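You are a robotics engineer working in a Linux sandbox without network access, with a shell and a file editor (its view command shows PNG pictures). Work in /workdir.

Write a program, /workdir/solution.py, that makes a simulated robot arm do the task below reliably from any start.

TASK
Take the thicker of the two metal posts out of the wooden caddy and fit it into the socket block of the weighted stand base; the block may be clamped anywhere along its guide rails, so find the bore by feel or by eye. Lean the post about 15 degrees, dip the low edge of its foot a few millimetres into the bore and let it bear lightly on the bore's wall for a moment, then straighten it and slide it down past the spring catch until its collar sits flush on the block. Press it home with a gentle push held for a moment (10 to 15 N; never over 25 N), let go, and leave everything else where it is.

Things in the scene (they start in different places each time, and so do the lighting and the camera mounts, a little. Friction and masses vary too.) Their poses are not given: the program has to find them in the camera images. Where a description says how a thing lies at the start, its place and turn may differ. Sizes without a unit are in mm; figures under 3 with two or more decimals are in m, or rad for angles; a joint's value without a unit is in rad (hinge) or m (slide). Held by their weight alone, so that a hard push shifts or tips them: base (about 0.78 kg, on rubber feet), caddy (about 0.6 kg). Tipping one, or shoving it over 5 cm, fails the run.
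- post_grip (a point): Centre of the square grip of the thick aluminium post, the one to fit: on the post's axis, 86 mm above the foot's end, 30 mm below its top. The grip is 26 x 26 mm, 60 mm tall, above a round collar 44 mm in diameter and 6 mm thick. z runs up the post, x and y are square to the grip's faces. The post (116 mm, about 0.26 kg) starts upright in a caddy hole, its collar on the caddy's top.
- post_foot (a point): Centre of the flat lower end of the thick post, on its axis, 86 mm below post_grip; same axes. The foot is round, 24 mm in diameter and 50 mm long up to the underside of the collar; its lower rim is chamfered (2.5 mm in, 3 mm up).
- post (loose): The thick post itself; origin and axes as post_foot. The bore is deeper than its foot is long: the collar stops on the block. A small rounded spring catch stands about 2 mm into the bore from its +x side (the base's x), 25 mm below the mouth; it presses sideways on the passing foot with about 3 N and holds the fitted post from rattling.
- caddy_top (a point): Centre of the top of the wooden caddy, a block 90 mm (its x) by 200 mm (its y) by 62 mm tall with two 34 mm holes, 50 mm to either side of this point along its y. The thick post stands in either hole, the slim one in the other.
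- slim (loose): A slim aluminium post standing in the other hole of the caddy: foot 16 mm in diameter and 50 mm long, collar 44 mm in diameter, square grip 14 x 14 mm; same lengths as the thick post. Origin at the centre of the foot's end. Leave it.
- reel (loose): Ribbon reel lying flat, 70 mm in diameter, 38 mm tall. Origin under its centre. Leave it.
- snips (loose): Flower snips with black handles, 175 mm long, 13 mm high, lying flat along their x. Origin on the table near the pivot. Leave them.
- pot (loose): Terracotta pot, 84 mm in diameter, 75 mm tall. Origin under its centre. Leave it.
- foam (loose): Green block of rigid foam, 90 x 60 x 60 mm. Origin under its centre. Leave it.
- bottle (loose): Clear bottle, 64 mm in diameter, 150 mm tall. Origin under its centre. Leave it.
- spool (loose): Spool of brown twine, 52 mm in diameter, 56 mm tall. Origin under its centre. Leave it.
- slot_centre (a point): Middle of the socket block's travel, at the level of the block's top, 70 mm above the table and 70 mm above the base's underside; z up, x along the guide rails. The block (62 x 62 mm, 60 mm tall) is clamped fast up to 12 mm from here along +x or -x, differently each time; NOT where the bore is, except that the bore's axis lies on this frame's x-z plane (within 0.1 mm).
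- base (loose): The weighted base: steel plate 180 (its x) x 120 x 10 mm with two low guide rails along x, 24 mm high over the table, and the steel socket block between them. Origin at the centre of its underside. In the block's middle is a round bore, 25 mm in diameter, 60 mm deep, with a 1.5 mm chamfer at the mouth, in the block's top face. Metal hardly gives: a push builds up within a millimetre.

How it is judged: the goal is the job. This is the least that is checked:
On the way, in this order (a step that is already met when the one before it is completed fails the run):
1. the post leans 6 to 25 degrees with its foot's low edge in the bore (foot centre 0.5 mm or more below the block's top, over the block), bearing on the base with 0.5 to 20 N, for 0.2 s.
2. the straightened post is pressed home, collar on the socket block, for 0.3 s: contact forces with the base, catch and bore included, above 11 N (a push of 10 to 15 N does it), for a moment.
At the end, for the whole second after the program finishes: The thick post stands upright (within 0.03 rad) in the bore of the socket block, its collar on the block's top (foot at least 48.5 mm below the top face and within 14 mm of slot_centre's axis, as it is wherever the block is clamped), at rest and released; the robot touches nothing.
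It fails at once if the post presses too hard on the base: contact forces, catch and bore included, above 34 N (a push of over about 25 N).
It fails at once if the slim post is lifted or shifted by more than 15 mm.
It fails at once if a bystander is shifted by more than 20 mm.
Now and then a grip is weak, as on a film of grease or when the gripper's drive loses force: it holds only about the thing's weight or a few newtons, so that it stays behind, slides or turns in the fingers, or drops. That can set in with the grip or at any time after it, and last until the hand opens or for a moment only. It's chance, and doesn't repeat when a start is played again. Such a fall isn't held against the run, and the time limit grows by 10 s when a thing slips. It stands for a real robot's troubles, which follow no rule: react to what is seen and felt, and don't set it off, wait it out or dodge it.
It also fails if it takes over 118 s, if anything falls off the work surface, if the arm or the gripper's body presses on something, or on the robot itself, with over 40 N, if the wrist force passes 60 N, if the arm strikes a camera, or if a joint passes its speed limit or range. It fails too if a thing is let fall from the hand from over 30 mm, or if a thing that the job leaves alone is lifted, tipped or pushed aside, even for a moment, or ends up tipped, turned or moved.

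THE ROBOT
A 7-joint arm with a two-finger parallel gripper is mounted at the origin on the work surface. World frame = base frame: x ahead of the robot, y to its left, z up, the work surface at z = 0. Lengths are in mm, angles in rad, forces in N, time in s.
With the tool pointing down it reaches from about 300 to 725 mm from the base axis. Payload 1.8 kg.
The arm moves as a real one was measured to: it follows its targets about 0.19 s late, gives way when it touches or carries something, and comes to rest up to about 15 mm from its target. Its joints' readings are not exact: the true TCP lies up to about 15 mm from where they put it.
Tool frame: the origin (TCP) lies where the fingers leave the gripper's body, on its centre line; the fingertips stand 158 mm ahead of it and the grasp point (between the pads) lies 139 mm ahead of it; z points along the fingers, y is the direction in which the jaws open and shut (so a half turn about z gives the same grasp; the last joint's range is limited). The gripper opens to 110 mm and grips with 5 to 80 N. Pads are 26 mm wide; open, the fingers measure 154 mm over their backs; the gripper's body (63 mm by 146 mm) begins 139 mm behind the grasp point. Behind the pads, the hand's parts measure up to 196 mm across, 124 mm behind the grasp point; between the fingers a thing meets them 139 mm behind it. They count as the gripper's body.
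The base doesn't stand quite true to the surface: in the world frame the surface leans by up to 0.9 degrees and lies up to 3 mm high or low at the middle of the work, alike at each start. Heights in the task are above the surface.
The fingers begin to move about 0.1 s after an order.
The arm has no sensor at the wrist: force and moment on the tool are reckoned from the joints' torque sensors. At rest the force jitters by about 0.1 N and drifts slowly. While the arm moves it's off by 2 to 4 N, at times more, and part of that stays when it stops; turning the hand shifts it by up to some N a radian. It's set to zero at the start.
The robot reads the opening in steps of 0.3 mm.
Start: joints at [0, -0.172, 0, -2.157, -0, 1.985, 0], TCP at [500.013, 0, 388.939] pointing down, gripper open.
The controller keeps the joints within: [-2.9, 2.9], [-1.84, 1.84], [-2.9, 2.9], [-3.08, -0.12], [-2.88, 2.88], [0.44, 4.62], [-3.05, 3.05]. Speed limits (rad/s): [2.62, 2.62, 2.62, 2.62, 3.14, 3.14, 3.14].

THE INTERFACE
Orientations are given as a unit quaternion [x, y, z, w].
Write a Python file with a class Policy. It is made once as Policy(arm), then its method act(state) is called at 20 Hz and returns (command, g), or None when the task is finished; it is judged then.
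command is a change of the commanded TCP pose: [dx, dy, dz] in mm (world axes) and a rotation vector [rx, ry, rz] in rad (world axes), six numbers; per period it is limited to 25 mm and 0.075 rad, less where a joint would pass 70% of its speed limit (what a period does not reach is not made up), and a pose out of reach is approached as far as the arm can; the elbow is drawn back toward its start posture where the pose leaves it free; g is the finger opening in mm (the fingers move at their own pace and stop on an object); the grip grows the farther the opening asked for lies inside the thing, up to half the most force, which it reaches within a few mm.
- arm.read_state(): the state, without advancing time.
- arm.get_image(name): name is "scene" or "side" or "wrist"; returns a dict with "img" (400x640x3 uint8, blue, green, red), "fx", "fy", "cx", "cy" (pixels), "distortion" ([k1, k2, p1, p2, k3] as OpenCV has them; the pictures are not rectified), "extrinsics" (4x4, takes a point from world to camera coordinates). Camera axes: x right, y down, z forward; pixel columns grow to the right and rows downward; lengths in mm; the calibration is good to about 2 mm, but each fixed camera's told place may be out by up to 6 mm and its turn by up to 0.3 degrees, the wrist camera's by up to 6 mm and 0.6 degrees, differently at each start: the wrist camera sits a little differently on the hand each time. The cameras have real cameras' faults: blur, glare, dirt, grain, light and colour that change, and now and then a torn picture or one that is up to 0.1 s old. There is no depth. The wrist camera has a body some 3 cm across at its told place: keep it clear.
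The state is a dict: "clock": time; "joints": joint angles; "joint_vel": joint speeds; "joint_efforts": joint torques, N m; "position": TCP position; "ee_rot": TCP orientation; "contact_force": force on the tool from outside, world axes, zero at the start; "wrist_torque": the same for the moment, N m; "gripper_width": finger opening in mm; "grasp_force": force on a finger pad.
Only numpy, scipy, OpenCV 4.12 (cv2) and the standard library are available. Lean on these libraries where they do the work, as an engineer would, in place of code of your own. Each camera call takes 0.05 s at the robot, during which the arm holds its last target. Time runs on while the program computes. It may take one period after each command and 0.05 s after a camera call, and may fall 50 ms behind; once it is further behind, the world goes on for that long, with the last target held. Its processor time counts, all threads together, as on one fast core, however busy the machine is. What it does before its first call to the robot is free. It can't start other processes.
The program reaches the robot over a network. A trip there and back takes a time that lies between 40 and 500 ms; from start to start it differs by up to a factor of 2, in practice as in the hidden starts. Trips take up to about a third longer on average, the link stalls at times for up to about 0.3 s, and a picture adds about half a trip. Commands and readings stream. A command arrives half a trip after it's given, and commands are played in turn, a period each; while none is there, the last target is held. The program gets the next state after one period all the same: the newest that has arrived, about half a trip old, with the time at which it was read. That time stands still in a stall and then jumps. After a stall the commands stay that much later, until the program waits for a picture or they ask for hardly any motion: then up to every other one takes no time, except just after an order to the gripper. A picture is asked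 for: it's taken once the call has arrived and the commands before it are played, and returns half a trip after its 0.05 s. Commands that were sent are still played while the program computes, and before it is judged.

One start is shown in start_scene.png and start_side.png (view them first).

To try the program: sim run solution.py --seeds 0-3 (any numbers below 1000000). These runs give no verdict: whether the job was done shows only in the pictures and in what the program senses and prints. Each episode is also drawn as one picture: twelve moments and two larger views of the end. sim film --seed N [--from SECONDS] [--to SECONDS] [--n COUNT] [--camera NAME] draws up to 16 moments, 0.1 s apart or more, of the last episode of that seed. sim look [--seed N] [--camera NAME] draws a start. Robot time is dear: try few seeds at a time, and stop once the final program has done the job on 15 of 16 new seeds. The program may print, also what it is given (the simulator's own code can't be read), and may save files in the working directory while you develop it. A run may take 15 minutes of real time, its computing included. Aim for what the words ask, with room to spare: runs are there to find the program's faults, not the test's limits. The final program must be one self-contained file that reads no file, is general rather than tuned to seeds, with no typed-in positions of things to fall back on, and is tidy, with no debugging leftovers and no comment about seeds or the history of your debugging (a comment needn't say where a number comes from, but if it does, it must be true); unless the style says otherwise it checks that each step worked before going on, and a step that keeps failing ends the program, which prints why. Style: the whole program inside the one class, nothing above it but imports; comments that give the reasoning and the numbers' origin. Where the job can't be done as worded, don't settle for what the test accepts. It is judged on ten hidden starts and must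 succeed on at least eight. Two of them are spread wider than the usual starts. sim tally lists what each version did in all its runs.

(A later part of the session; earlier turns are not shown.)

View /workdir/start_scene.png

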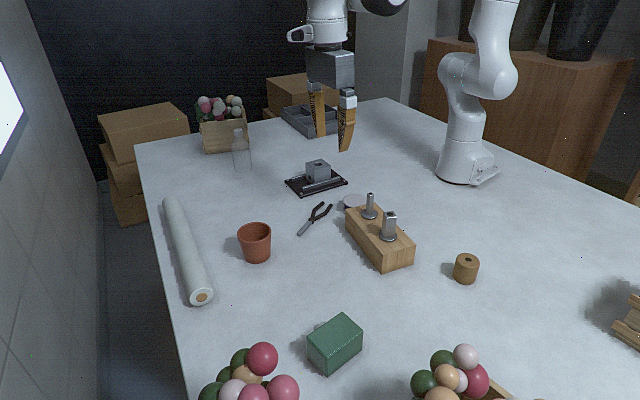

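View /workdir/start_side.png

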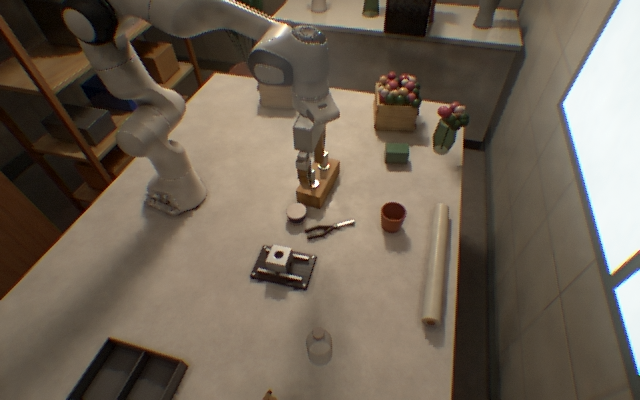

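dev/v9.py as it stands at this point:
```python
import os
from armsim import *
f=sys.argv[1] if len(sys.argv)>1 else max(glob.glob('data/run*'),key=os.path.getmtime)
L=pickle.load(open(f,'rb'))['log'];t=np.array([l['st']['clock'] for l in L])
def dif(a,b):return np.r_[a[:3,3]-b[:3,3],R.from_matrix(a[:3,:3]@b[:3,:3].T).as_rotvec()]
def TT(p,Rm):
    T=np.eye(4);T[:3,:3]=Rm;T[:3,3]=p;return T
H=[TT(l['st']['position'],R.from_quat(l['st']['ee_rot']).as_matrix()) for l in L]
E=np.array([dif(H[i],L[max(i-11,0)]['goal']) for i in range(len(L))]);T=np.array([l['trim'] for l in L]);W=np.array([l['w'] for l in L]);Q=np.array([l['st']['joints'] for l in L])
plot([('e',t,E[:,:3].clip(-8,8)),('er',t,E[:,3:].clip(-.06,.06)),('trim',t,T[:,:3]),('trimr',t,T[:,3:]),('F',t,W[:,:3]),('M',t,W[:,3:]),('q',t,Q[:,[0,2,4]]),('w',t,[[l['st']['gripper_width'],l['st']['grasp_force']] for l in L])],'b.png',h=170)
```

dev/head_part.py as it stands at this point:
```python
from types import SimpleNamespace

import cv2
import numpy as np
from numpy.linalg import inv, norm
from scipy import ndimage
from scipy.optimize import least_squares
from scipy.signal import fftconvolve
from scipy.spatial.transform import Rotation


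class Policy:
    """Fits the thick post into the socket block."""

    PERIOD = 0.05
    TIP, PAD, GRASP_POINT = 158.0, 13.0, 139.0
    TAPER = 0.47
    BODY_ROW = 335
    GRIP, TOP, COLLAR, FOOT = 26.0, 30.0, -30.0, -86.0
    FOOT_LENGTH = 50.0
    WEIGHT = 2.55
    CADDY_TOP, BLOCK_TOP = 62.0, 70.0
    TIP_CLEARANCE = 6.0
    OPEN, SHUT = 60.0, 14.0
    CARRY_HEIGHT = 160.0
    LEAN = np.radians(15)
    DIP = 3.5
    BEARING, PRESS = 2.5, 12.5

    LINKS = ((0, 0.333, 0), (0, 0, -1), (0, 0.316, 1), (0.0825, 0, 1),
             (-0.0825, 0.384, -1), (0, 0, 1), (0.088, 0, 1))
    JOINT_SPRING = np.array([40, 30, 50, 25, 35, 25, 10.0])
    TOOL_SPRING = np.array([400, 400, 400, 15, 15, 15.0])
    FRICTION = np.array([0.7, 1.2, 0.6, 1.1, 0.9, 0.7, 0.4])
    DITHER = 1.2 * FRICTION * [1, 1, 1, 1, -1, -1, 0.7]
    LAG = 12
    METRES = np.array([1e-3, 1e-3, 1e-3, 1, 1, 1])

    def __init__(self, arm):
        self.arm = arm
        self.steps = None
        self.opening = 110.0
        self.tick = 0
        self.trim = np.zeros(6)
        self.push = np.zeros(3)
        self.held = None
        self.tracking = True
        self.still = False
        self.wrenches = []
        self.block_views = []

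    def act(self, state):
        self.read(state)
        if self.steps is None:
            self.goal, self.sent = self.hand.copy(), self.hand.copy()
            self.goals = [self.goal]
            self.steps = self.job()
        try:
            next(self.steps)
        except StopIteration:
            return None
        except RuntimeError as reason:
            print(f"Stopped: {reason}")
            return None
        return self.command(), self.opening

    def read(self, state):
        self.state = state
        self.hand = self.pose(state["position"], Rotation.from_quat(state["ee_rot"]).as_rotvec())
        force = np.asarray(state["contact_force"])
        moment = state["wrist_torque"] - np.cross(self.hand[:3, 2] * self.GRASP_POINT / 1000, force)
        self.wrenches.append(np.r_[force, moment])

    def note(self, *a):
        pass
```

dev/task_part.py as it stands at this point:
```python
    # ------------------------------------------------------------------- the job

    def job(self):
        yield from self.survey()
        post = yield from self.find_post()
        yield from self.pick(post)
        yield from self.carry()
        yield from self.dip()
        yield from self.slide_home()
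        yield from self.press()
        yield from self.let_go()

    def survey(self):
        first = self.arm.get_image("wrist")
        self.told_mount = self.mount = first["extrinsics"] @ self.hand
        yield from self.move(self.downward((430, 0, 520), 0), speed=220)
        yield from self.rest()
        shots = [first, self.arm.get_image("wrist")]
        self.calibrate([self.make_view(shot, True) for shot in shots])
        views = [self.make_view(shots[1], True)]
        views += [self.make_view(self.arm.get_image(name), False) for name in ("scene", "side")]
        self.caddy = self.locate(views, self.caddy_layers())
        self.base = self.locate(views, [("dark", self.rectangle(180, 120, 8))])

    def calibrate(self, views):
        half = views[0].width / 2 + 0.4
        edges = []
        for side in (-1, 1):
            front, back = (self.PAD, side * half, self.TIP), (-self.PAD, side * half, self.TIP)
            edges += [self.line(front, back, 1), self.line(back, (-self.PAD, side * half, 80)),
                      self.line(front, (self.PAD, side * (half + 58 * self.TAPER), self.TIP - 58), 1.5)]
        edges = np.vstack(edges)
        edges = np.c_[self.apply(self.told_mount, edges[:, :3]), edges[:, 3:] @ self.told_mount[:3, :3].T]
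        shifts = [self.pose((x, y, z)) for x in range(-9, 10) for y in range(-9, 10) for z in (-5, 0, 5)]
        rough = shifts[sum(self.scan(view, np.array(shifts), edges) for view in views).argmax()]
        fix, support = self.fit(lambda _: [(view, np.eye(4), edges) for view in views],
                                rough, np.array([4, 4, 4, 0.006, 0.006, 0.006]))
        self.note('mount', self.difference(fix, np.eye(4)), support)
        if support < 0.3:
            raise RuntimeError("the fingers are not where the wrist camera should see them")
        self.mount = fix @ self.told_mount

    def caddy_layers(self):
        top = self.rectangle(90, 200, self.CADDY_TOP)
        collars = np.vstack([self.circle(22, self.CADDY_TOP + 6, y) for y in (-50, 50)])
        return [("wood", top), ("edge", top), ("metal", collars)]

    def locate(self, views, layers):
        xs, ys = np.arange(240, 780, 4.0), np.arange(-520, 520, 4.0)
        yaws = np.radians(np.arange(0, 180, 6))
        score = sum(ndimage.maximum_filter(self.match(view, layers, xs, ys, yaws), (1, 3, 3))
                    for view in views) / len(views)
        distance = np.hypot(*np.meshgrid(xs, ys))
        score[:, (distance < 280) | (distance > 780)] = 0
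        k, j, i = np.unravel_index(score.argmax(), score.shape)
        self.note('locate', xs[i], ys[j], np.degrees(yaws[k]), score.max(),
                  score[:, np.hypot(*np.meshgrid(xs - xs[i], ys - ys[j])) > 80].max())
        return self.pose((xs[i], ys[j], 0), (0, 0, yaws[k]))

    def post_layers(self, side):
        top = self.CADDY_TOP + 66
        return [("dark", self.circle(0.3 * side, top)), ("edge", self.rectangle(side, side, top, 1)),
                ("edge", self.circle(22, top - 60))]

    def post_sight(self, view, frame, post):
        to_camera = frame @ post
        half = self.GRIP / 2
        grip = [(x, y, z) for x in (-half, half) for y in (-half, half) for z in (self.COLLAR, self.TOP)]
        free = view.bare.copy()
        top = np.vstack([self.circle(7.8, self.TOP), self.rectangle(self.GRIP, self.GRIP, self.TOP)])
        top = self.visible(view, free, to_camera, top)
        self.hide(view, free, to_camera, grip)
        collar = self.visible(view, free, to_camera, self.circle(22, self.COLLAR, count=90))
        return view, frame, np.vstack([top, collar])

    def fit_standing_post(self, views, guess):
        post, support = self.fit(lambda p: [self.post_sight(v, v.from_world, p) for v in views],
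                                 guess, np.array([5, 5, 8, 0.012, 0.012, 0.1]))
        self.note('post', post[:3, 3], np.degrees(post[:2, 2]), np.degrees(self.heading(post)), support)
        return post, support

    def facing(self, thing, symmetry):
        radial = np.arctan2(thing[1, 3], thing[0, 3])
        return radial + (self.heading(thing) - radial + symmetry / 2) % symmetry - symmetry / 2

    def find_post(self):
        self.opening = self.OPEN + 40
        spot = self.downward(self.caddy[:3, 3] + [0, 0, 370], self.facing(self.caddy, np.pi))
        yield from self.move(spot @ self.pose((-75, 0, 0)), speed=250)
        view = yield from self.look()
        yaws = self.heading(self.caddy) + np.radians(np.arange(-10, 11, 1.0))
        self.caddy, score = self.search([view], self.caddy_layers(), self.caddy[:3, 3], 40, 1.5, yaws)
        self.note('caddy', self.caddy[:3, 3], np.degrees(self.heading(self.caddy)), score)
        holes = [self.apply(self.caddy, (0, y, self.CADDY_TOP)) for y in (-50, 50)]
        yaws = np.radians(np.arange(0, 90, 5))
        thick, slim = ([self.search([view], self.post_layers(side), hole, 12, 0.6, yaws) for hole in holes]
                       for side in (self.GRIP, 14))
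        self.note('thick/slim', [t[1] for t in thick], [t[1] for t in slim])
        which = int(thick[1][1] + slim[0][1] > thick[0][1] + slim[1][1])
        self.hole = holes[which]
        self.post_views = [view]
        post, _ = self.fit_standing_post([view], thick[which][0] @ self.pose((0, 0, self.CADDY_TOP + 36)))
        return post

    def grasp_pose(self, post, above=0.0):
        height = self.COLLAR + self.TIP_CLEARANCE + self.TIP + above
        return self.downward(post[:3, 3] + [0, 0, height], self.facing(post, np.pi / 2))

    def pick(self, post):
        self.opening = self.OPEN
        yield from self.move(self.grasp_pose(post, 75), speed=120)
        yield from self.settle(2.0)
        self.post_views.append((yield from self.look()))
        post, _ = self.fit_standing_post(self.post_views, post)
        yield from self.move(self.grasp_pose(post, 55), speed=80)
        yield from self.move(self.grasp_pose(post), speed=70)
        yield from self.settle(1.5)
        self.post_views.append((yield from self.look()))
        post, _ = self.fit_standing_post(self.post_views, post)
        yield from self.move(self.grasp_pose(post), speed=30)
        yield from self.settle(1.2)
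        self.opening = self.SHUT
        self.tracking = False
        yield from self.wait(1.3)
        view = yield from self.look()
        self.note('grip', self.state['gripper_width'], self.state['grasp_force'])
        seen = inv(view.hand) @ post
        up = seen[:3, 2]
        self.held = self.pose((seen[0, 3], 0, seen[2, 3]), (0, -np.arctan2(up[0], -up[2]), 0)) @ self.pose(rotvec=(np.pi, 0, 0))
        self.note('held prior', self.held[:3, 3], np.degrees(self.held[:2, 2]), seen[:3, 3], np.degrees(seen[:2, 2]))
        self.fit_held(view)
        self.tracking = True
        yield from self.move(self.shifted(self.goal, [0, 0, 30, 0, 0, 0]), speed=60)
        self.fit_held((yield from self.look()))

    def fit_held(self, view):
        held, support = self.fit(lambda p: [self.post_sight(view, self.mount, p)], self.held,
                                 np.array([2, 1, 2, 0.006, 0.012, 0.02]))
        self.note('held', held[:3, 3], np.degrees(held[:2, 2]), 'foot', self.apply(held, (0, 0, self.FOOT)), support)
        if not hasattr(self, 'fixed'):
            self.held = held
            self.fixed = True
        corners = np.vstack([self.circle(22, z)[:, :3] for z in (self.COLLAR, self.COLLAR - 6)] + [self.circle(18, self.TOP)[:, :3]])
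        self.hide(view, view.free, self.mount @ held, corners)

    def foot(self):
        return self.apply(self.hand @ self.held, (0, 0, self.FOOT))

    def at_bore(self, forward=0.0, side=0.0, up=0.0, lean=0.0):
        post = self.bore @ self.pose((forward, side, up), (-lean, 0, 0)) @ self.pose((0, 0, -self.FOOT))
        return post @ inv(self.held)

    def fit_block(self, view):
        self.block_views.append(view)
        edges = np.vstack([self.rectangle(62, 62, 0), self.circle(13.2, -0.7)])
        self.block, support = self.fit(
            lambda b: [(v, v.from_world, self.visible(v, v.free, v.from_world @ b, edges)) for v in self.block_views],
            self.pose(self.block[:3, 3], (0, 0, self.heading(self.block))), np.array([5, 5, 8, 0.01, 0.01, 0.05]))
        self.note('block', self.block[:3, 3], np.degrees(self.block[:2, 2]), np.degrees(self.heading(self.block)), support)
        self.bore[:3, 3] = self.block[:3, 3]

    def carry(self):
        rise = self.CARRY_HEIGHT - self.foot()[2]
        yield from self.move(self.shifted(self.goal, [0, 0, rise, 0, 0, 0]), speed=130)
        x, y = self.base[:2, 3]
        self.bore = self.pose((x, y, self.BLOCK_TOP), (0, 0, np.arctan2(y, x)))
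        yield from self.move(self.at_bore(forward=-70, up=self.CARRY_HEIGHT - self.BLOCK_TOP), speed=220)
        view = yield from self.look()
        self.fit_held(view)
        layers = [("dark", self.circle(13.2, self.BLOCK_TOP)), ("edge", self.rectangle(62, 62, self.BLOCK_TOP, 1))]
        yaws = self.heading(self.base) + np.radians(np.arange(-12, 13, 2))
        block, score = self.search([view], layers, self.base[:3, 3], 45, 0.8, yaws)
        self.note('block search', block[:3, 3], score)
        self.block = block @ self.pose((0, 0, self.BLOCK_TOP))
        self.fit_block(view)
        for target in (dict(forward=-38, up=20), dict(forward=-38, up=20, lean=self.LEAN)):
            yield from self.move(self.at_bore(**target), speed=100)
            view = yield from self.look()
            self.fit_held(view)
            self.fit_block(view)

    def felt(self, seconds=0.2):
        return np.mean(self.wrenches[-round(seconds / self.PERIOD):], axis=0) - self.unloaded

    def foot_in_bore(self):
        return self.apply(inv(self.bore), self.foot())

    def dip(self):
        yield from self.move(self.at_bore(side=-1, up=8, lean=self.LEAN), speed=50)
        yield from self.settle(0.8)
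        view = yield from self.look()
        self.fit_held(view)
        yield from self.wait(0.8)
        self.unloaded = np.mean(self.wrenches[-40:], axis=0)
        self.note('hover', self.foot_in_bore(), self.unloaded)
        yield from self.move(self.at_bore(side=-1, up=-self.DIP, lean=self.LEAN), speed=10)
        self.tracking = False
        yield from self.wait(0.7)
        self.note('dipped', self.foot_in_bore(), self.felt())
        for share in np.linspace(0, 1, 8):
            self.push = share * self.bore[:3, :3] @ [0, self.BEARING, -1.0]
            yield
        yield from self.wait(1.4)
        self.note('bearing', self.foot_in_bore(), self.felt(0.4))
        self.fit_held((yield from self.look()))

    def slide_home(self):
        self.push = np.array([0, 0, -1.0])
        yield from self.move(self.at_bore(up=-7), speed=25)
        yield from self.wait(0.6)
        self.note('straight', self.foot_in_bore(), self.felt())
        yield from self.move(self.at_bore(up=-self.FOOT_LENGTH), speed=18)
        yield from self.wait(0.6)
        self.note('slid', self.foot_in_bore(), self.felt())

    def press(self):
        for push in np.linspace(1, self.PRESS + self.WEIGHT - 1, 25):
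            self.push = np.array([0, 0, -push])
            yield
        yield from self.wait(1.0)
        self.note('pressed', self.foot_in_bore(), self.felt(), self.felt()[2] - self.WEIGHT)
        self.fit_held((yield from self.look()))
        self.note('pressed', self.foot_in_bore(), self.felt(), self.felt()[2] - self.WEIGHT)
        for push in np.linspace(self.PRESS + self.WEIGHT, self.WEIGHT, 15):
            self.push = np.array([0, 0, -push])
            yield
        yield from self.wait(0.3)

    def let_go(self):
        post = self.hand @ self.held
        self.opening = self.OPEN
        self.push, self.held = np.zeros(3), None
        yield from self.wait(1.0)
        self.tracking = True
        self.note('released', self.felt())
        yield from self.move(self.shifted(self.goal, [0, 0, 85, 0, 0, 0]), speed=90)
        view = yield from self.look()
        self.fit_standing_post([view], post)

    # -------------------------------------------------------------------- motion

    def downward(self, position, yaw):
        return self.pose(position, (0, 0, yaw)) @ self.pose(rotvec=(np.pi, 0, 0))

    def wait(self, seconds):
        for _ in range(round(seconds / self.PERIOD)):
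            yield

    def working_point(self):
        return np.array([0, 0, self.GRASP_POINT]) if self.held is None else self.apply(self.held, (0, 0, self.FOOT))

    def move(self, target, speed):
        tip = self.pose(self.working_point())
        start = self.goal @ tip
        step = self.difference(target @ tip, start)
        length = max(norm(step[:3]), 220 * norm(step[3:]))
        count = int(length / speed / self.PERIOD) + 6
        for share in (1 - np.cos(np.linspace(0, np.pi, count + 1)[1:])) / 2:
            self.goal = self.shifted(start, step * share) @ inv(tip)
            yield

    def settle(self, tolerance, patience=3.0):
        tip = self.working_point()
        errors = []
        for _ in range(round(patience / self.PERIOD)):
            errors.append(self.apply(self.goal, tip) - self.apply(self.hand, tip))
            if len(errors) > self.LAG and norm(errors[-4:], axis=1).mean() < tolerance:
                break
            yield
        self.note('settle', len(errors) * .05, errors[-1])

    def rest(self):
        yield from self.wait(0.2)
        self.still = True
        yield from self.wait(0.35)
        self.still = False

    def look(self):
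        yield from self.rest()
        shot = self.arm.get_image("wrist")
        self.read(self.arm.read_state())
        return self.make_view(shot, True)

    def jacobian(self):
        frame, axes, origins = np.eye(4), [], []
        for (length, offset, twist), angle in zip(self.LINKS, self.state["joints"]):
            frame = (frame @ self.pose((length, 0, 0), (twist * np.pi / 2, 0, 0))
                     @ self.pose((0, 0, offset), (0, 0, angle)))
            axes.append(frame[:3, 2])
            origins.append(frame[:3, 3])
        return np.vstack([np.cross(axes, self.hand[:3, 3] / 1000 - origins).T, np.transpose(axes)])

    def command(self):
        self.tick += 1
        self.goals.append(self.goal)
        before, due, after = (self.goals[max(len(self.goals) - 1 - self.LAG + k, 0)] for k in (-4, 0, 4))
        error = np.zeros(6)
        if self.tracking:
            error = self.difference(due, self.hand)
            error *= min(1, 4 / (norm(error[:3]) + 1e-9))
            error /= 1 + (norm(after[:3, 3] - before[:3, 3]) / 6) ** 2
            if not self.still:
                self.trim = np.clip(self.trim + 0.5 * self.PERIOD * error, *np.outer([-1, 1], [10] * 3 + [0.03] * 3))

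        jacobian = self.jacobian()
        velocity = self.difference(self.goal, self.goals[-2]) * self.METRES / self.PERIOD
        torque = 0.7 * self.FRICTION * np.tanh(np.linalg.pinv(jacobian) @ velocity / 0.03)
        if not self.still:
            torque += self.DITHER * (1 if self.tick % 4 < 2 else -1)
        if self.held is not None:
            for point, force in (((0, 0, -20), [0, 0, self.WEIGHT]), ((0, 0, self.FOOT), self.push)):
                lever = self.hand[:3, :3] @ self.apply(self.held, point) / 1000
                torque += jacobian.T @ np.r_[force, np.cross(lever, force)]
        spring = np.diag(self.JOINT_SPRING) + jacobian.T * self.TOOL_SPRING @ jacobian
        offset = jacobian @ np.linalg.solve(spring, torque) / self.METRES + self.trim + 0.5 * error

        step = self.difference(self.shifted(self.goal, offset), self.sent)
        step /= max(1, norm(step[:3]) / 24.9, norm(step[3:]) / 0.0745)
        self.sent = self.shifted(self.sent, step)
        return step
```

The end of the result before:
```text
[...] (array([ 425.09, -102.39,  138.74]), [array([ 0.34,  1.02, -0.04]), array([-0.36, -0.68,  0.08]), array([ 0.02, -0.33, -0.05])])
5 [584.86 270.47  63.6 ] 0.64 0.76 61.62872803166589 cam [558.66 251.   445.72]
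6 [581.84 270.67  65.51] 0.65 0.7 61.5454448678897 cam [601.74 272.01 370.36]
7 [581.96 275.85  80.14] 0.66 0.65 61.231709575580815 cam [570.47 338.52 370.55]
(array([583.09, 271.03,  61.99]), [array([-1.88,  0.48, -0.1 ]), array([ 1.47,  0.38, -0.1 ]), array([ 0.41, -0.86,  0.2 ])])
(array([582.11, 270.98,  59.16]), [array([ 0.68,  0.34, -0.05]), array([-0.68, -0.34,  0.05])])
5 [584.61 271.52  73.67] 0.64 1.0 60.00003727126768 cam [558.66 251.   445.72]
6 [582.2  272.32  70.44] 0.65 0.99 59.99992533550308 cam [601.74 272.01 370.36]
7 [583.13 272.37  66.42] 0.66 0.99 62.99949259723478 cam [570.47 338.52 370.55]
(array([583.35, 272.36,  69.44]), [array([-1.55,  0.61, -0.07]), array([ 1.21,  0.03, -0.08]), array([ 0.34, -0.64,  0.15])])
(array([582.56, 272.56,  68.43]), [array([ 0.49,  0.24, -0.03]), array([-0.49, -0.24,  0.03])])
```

```bash
cd /workdir; python3 - <<'E'
import re
h=open('dev/head_part.py').read()
h=h.replace("TIP_CLEARANCE = 6.0","TIP_CLEARANCE = 9.0").replace("DITHER = 1.2 * FRICTION","DITHER = FRICTION").replace("        self.still = False\n","        self.still = False\n        self.yielding = 0.0\n")
open('dev/head_part.py','w').write(h)
s=open('dev/task_part.py').read()
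def rep(a,b,new):
    global s
    i=s.index(a);j=s.index(b,i);s=s[:i]+new+s[j:]
rep("    def post_layers","    def facing",'''    def post_layers(self, side, top):
        return [("dark", self.circle(0.29 * side, top)), ("edge", self.rectangle(side - 0.7, side - 0.7, top, 1)),
                ("edge", self.circle(22, top - 62))]

    def post_sight(self, view, frame, post):
        to_camera = frame @ post
        half = self.GRIP / 2
        grip = [(x, y, z) for x in (-half, half) for y in (-half, half) for z in (self.COLLAR, self.TOP)]
        free = view.bare.copy()
        top = np.vstack([self.circle(7.6, self.TOP, count=60), self.rectangle(25.3, 25.3, self.TOP)])
        top = self.visible(view, free, to_camera, top)
        self.hide(view, free, to_camera, grip)
        collar = self.visible(view, free, to_camera, self.circle(22, self.COLLAR - 3, count=90))
        return view, frame, np.vstack([top, collar])

    def see_standing_post(self, view, guess, depth_sigma):
        yaws = self.heading(guess) + np.radians(np.arange(-21, 22, 3))
        layers = self.post_layers(self.GRIP, guess[2, 3] + self.TOP)
        post, score = self.search([view], layers[:2], guess[:3, 3], 14, 0.5, yaws)
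        post[2, 3] = guess[2, 3]
        post, support = self.fit(lambda p: [self.post_sight(view, view.from_world, p)], post,
                                 np.array([5, 5, depth_sigma, 0.02, 0.02, 0.1]))
        self.note('post', post[:3, 3], np.degrees(post[:2, 2]), np.degrees(self.heading(post)), score, support)
        return post

''')
s=s.replace("self.post_layers(side), hole","self.post_layers(side, self.CADDY_TOP + 66), hole")
rep("        self.post_views = [view]","    def grasp_pose",'''        return thick[which][0] @ self.pose((0, 0, self.CADDY_TOP + 36))

''')
rep("    def pick(","    def foot(",'''    def pick(self, post):
        self.opening = self.OPEN
        yield from self.move(self.grasp_pose(post, 80), speed=120)
        post = self.see_standing_post((yield from self.look()), post, 8)
        yield from self.move(self.grasp_pose(post, 60), speed=60)
        yield from self.move(self.grasp_pose(post, 3), speed=60)
        post = self.see_standing_post((yield from self.look()), post, 4)
        yield from self.move(self.grasp_pose(post), speed=30)
        yield from self.settle(1.2)
        self.opening = self.SHUT
        self.tracking = False
        yield from self.wait(0.5)
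        view = yield from self.look()
        self.note('grip', self.state['gripper_width'], self.state['grasp_force'])
        seen = inv(view.hand) @ post
        up = seen[:3, 2]
        self.held = self.pose((seen[0, 3], 0, seen[2, 3]), (0, -np.arctan2(up[0], -up[2]), 0)) @ self.pose(rotvec=(np.pi, 0, 0))
        self.note('held prior', self.held[:3, 3], np.degrees(self.held[:2, 2]), seen[:3, 3], np.degrees(seen[:2, 2]))
        self.fit_held(view)
        self.tracking = True
        yield from self.move(self.shifted(self.goal, [0, 0, 30, 0, 0, 0]), speed=60)
        self.fit_held((yield from self.look()))

    def fit_held(self, view, keep=False):
        edges = self.post_sight(view, self.mount, self.held)[2]
        tries = np.array([self.held @ self.pose((x, y, 0)) for x in np.arange(-5, 5.1, .5) for y in np.arange(-2, 2.1, .5)])
        start = tries[self.scan(view, self.mount @ tries, edges).argmax()]
        held, support = self.fit(lambda p: [self.post_sight(view, self.mount, p)], start,
                                 np.array([2, 1, 2, 0.006, 0.012, 0.02]), (3, 2, 1.5))
        self.note('held', held[:3, 3], np.degrees(held[:2, 2]), 'foot', self.apply(held, (0, 0, self.FOOT)), support)
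        if not keep:
            self.held = held
        corners = np.vstack([self.circle(22, z)[:, :3] for z in (self.COLLAR, self.COLLAR - 6)] + [self.circle(18, self.TOP)[:, :3]])
        self.hide(view, view.free, self.mount @ held, corners)

''')
rep("    def fit_block(","    def felt(",'''    def see_block(self, view, reach, depth_sigma):
        top = self.block[2, 3]
        layers = [("dark", self.circle(13.2, top)), ("edge", self.rectangle(62, 62, top, 1))]
        yaws = self.heading(self.block) + np.radians(np.arange(-12, 13, 2))
        block, score = self.search([view], layers, self.block[:3, 3], reach, 0.7, yaws)
        block[2, 3] = top
        edges = np.vstack([self.rectangle(62, 62, 0), self.circle(13.2, -0.7, count=60)])
        self.block, support = self.fit(
            lambda b: [(view, view.from_world, self.visible(view, view.free, view.from_world @ b, edges))],
            block, np.array([5, 5, depth_sigma, 0.005, 0.005, 0.05]), (3, 2, 1.5))
        self.note('block', self.block[:3, 3], np.degrees(self.heading(self.block)), score, support)
        self.bore[:3, 3] = self.block[:3, 3]

    def carry(self):
        rise = self.CARRY_HEIGHT - self.foot()[2]
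        yield from self.move(self.shifted(self.goal, [0, 0, rise, 0, 0, 0]), speed=130)
        x, y = self.base[:2, 3]
        self.block = self.base @ self.pose((0, 0, self.BLOCK_TOP))
        self.bore = self.pose((x, y, self.BLOCK_TOP), (0, 0, np.arctan2(y, x)))
        yield from self.move(self.at_bore(forward=-55, up=self.CARRY_HEIGHT - self.BLOCK_TOP), speed=200)
        view = yield from self.look()
        self.upright = np.mean(self.wrenches[-5:], axis=0)
        self.fit_held(view)
        self.see_block(view, 45, 5)
        beside = dict(forward=-22.5, side=-9, lean=self.LEAN)
        yield from self.move(self.at_bore(up=22, **beside), speed=70)
        view = yield from self.look()
        self.fit_held(view)
        self.see_block(view, 10, 5)
        yield from self.move(self.at_bore(up=14, **beside), speed=30)
        yield from self.settle(1.5)
        self.unloaded = np.mean(self.wrenches[-15:], axis=0)
        self.tracking = False
        while True:
            self.goal = self.shifted(self.goal, [0, 0, -0.4, 0, 0, 0])
            yield
            if self.felt()[2] > 2.5 or self.foot_in_bore()[2] < -14:
                break
        yield from self.wait(0.3)
        view = yield from self.look()
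        self.note('touch', self.foot_in_bore(), self.felt())
        self.fit_held(view)
        self.block[2, 3] = self.foot()[2] - 9.5 * np.sin(self.LEAN)
        self.see_block(view, 10, 0.1)
        yield from self.move(self.at_bore(up=8, **beside), speed=40)
        self.tracking = True

''')
rep("    def dip(","    def let_go(",'''    def dip(self):
        yield from self.move(self.at_bore(side=-1, up=6, lean=self.LEAN), speed=30)
        yield from self.settle(0.8)
        self.unloaded = np.mean(self.wrenches[-20:], axis=0)
        self.note('hover', self.foot_in_bore(), self.unloaded)
        yield from self.move(self.at_bore(side=-1, up=-self.DIP, lean=self.LEAN), speed=10)
        self.tracking = False
        yield from self.wait(0.7)
        self.note('dipped', self.foot_in_bore(), self.felt())
        for share in np.linspace(0, 1, 8):
            self.push = share * self.bore[:3, :3] @ [0, self.BEARING, -0.5]
            yield
        yield from self.wait(1.4)
        self.note('bearing', self.foot_in_bore(), self.felt(0.4))
        self.fit_held((yield from self.look()), True)

    def slide_home(self):
        self.push = np.array([0, 0, -1.0])
        yield from self.move(self.at_bore(up=-7), speed=25)
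        yield from self.wait(0.6)
        self.unloaded = self.upright
        self.note('straight', self.foot_in_bore(), self.felt())
        for k in range(90):
            self.goal = self.shifted(self.goal, [0, 0, -0.75 * (k < 60), 0, 0, 0])
            if k > 20:
                self.give_way()
            yield
        self.note('slid', self.foot_in_bore(), self.felt())

    def give_way(self):
        tip = self.pose(self.working_point())
        gap = self.difference(self.hand @ tip, self.goal @ tip) * [1, 1, 0, 1, 1, 0]
        self.goal = self.shifted(self.goal @ tip, 0.04 * gap) @ inv(tip)

    def press(self):
        push = 1
        for k in range(70):
            push += 0.5 if k < 28 else 0 if k < 40 else 0.04 * (self.PRESS + self.WEIGHT - self.felt()[2])
            self.push = np.array([0, 0, -push])
            yield
        self.note('pressed', self.foot_in_bore(), self.felt(), self.felt()[2] - self.WEIGHT, push)
        self.fit_held((yield from self.look()), True)
        self.note('pressed', self.foot_in_bore(), self.felt(), self.felt()[2] - self.WEIGHT)
        for push in np.linspace(push, self.WEIGHT, 15):
            self.push = np.array([0, 0, -push])
            yield
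        yield from self.wait(0.3)

''')
s=s.replace("self.fit_standing_post([view], post)","self.see_standing_post(view, post, 8)")
s=s.replace("min(1, 4 / (norm","min(1, 8 / (norm")
s=s.replace("""            torque += self.DITHER * (1 if self.tick % 4 < 2 else -1)
""","""            strength = (1.2 if self.tracking else 0.9) * np.clip(2 - norm(velocity[:3]) / 0.06, 0, 1)
            torque += strength * self.DITHER * (1 if self.tick % 4 < 2 else -1)
""")
s=s.replace("step /= max(1, norm(step[:3]) / 24.9, norm(step[3:]) / 0.0745)","step /= max(1, norm(step[:3]) / 24.9, norm(step[3:]) / 0.0745, abs(np.linalg.pinv(jacobian) @ (step * self.METRES)).max() / 0.07)")
s=s.replace("yield from self.wait(0.2)\n        self.still","yield from self.wait(0.3)\n        self.still")
open('dev/task_part.py','w').write(s)
E
cat > dev/mk.sh <<'E'
cat dev/head_part.py dev/task_part.py dev/vision_part.py > dev/sol.py; cat dev/sol.py dev/wrap.py > dev/trial.py
E
sh dev/mk.sh; sim run dev/trial.py --seeds 1; python3 dev/v9.py; mv b.png c.png; python3 dev/show.py
```

View /workdir/a.png

View /workdir/b.png

View /workdir/c.png

```text
seed 1: ran (56.26 s, 1.41 s of it while the program computed)
  peaks (forces smoothed over 0.04 s; joint_speed as a share of its limit): {'wrist_N': 13.68, 'joint_speed': 0.19}
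  printed:
      1.8 mount [-2.79  1.54 -1.05 -0.01 -0.01 -0.  ] 0.94
      1.8 locate 424.0 324.0 18.0 0.46 0.3
      1.8 locate 552.0 -292.0 30.0 0.65 0.59
      6.5 caddy [429. 323.   0.] 15.0 0.73
      6.5 thick/slim [0.29 0.46] [0.48 0.29]
      9.0 post [413.45 371.51  95.31] [-0.8  0.6] 18.12 0.62 0.84
     12.3 post [412.31 372.18  99.12] [-0.94  0.93] 1.65 0.62 0.67
     15.4 settle 0.65 [-0.88  0.62  0.11]
     16.9 grip 25.3 39.67
     16.9 held prior [  0.16   0.   136.95] [-0.97 -0.  ] [  0.16  -0.07 136.95] [-0.97 -0.86]
     16.9 held [  0.12  -0.49 136.26] [-0.69 -0.12] foot [  1.15  -0.3  222.26] 0.76
     18.8 held [  1.03  -0.43 134.65] [-1.24 -0.19] foot [  2.89  -0.14 220.63] 0.72
     24.4 held [  2.04  -0.28 137.73] [-0.58 -0.27] foot [  2.91   0.13 223.72] 0.9
     24.4 block [ 547.65 -305.43   69.44] 30.61 0.66 0.72
     27.0 held [  1.77  -0.19 138.54] [-0.68 -0.58] foot [  2.79   0.67 224.53] 0.82
     27.0 block [ 548.52 -303.45   77.02] 30.49 0.59 0.71
     28.0 settle 0.65 [-0.23 -0.82 -0.22]
     30.7 touch [-19.94  -8.7   10.02] [ 0.63  0.88  3.31 -0.3   0.13  0.09]
     30.7 held [  1.88  -0.22 138.47] [-0.93 -0.6 ] foot [  3.28   0.69 224.45] 0.83
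     30.7 block [ 549.41 -302.34   84.65] 30.71 0.5 0.6
     33.3 settle 1.0 [ 0.54 -0.36  0.21]
     33.3 hover [-0.64 -0.93  5.79] [-3.57  1.1  -1.88  0.44 -0.89 -0.03]
     35.3 dipped [ 0.13 -0.92 -3.2 ] [ 2.1  -0.78  1.02  0.02  0.11  0.03]
     37.1 bearing [ 0.55  0.65 -3.93] [ 0.66 -2.69  0.73 -0.3   0.35 -0.02]
     38.1 held [  1.49  -0.37 139.19] [-0.69 -0.54] foot [  2.53   0.43 225.18] 0.86
     41.3 straight [-0.51 -2.06 -9.49] [ 1.02  0.24  0.97 -0.05  0.02  0.09]
     45.8 slid [ -0.61  -1.41 -49.58] [ 0.13 -0.86  2.17  0.18  0.2  -0.05]
     49.3 pressed [ -1.18  -1.43 -50.42] [-0.4  -0.33 15.89  0.24  0.36 -0.05] 13.34 13.66
     50.3 held [  1.75  -0.36 139.01] [-1.59 -0.65] foot [  4.14   0.62 224.97] 0.76
     50.3 pressed [ -1.14  -1.35 -50.4 ] [-0.34 -0.92 16.15  0.34  0.37 -0.08] 13.6
     52.4 released [ 0.49 -1.51  3.82  0.17  0.07 -0.05]
     54.8 post [ 545.26 -302.51  111.61] [-0.48  1.98] -33.46 0.57 0.8
    data/run_224321712.pkl
seed 1 drawn, picture: /workdir/pics/film_5_1.png
1 run
```

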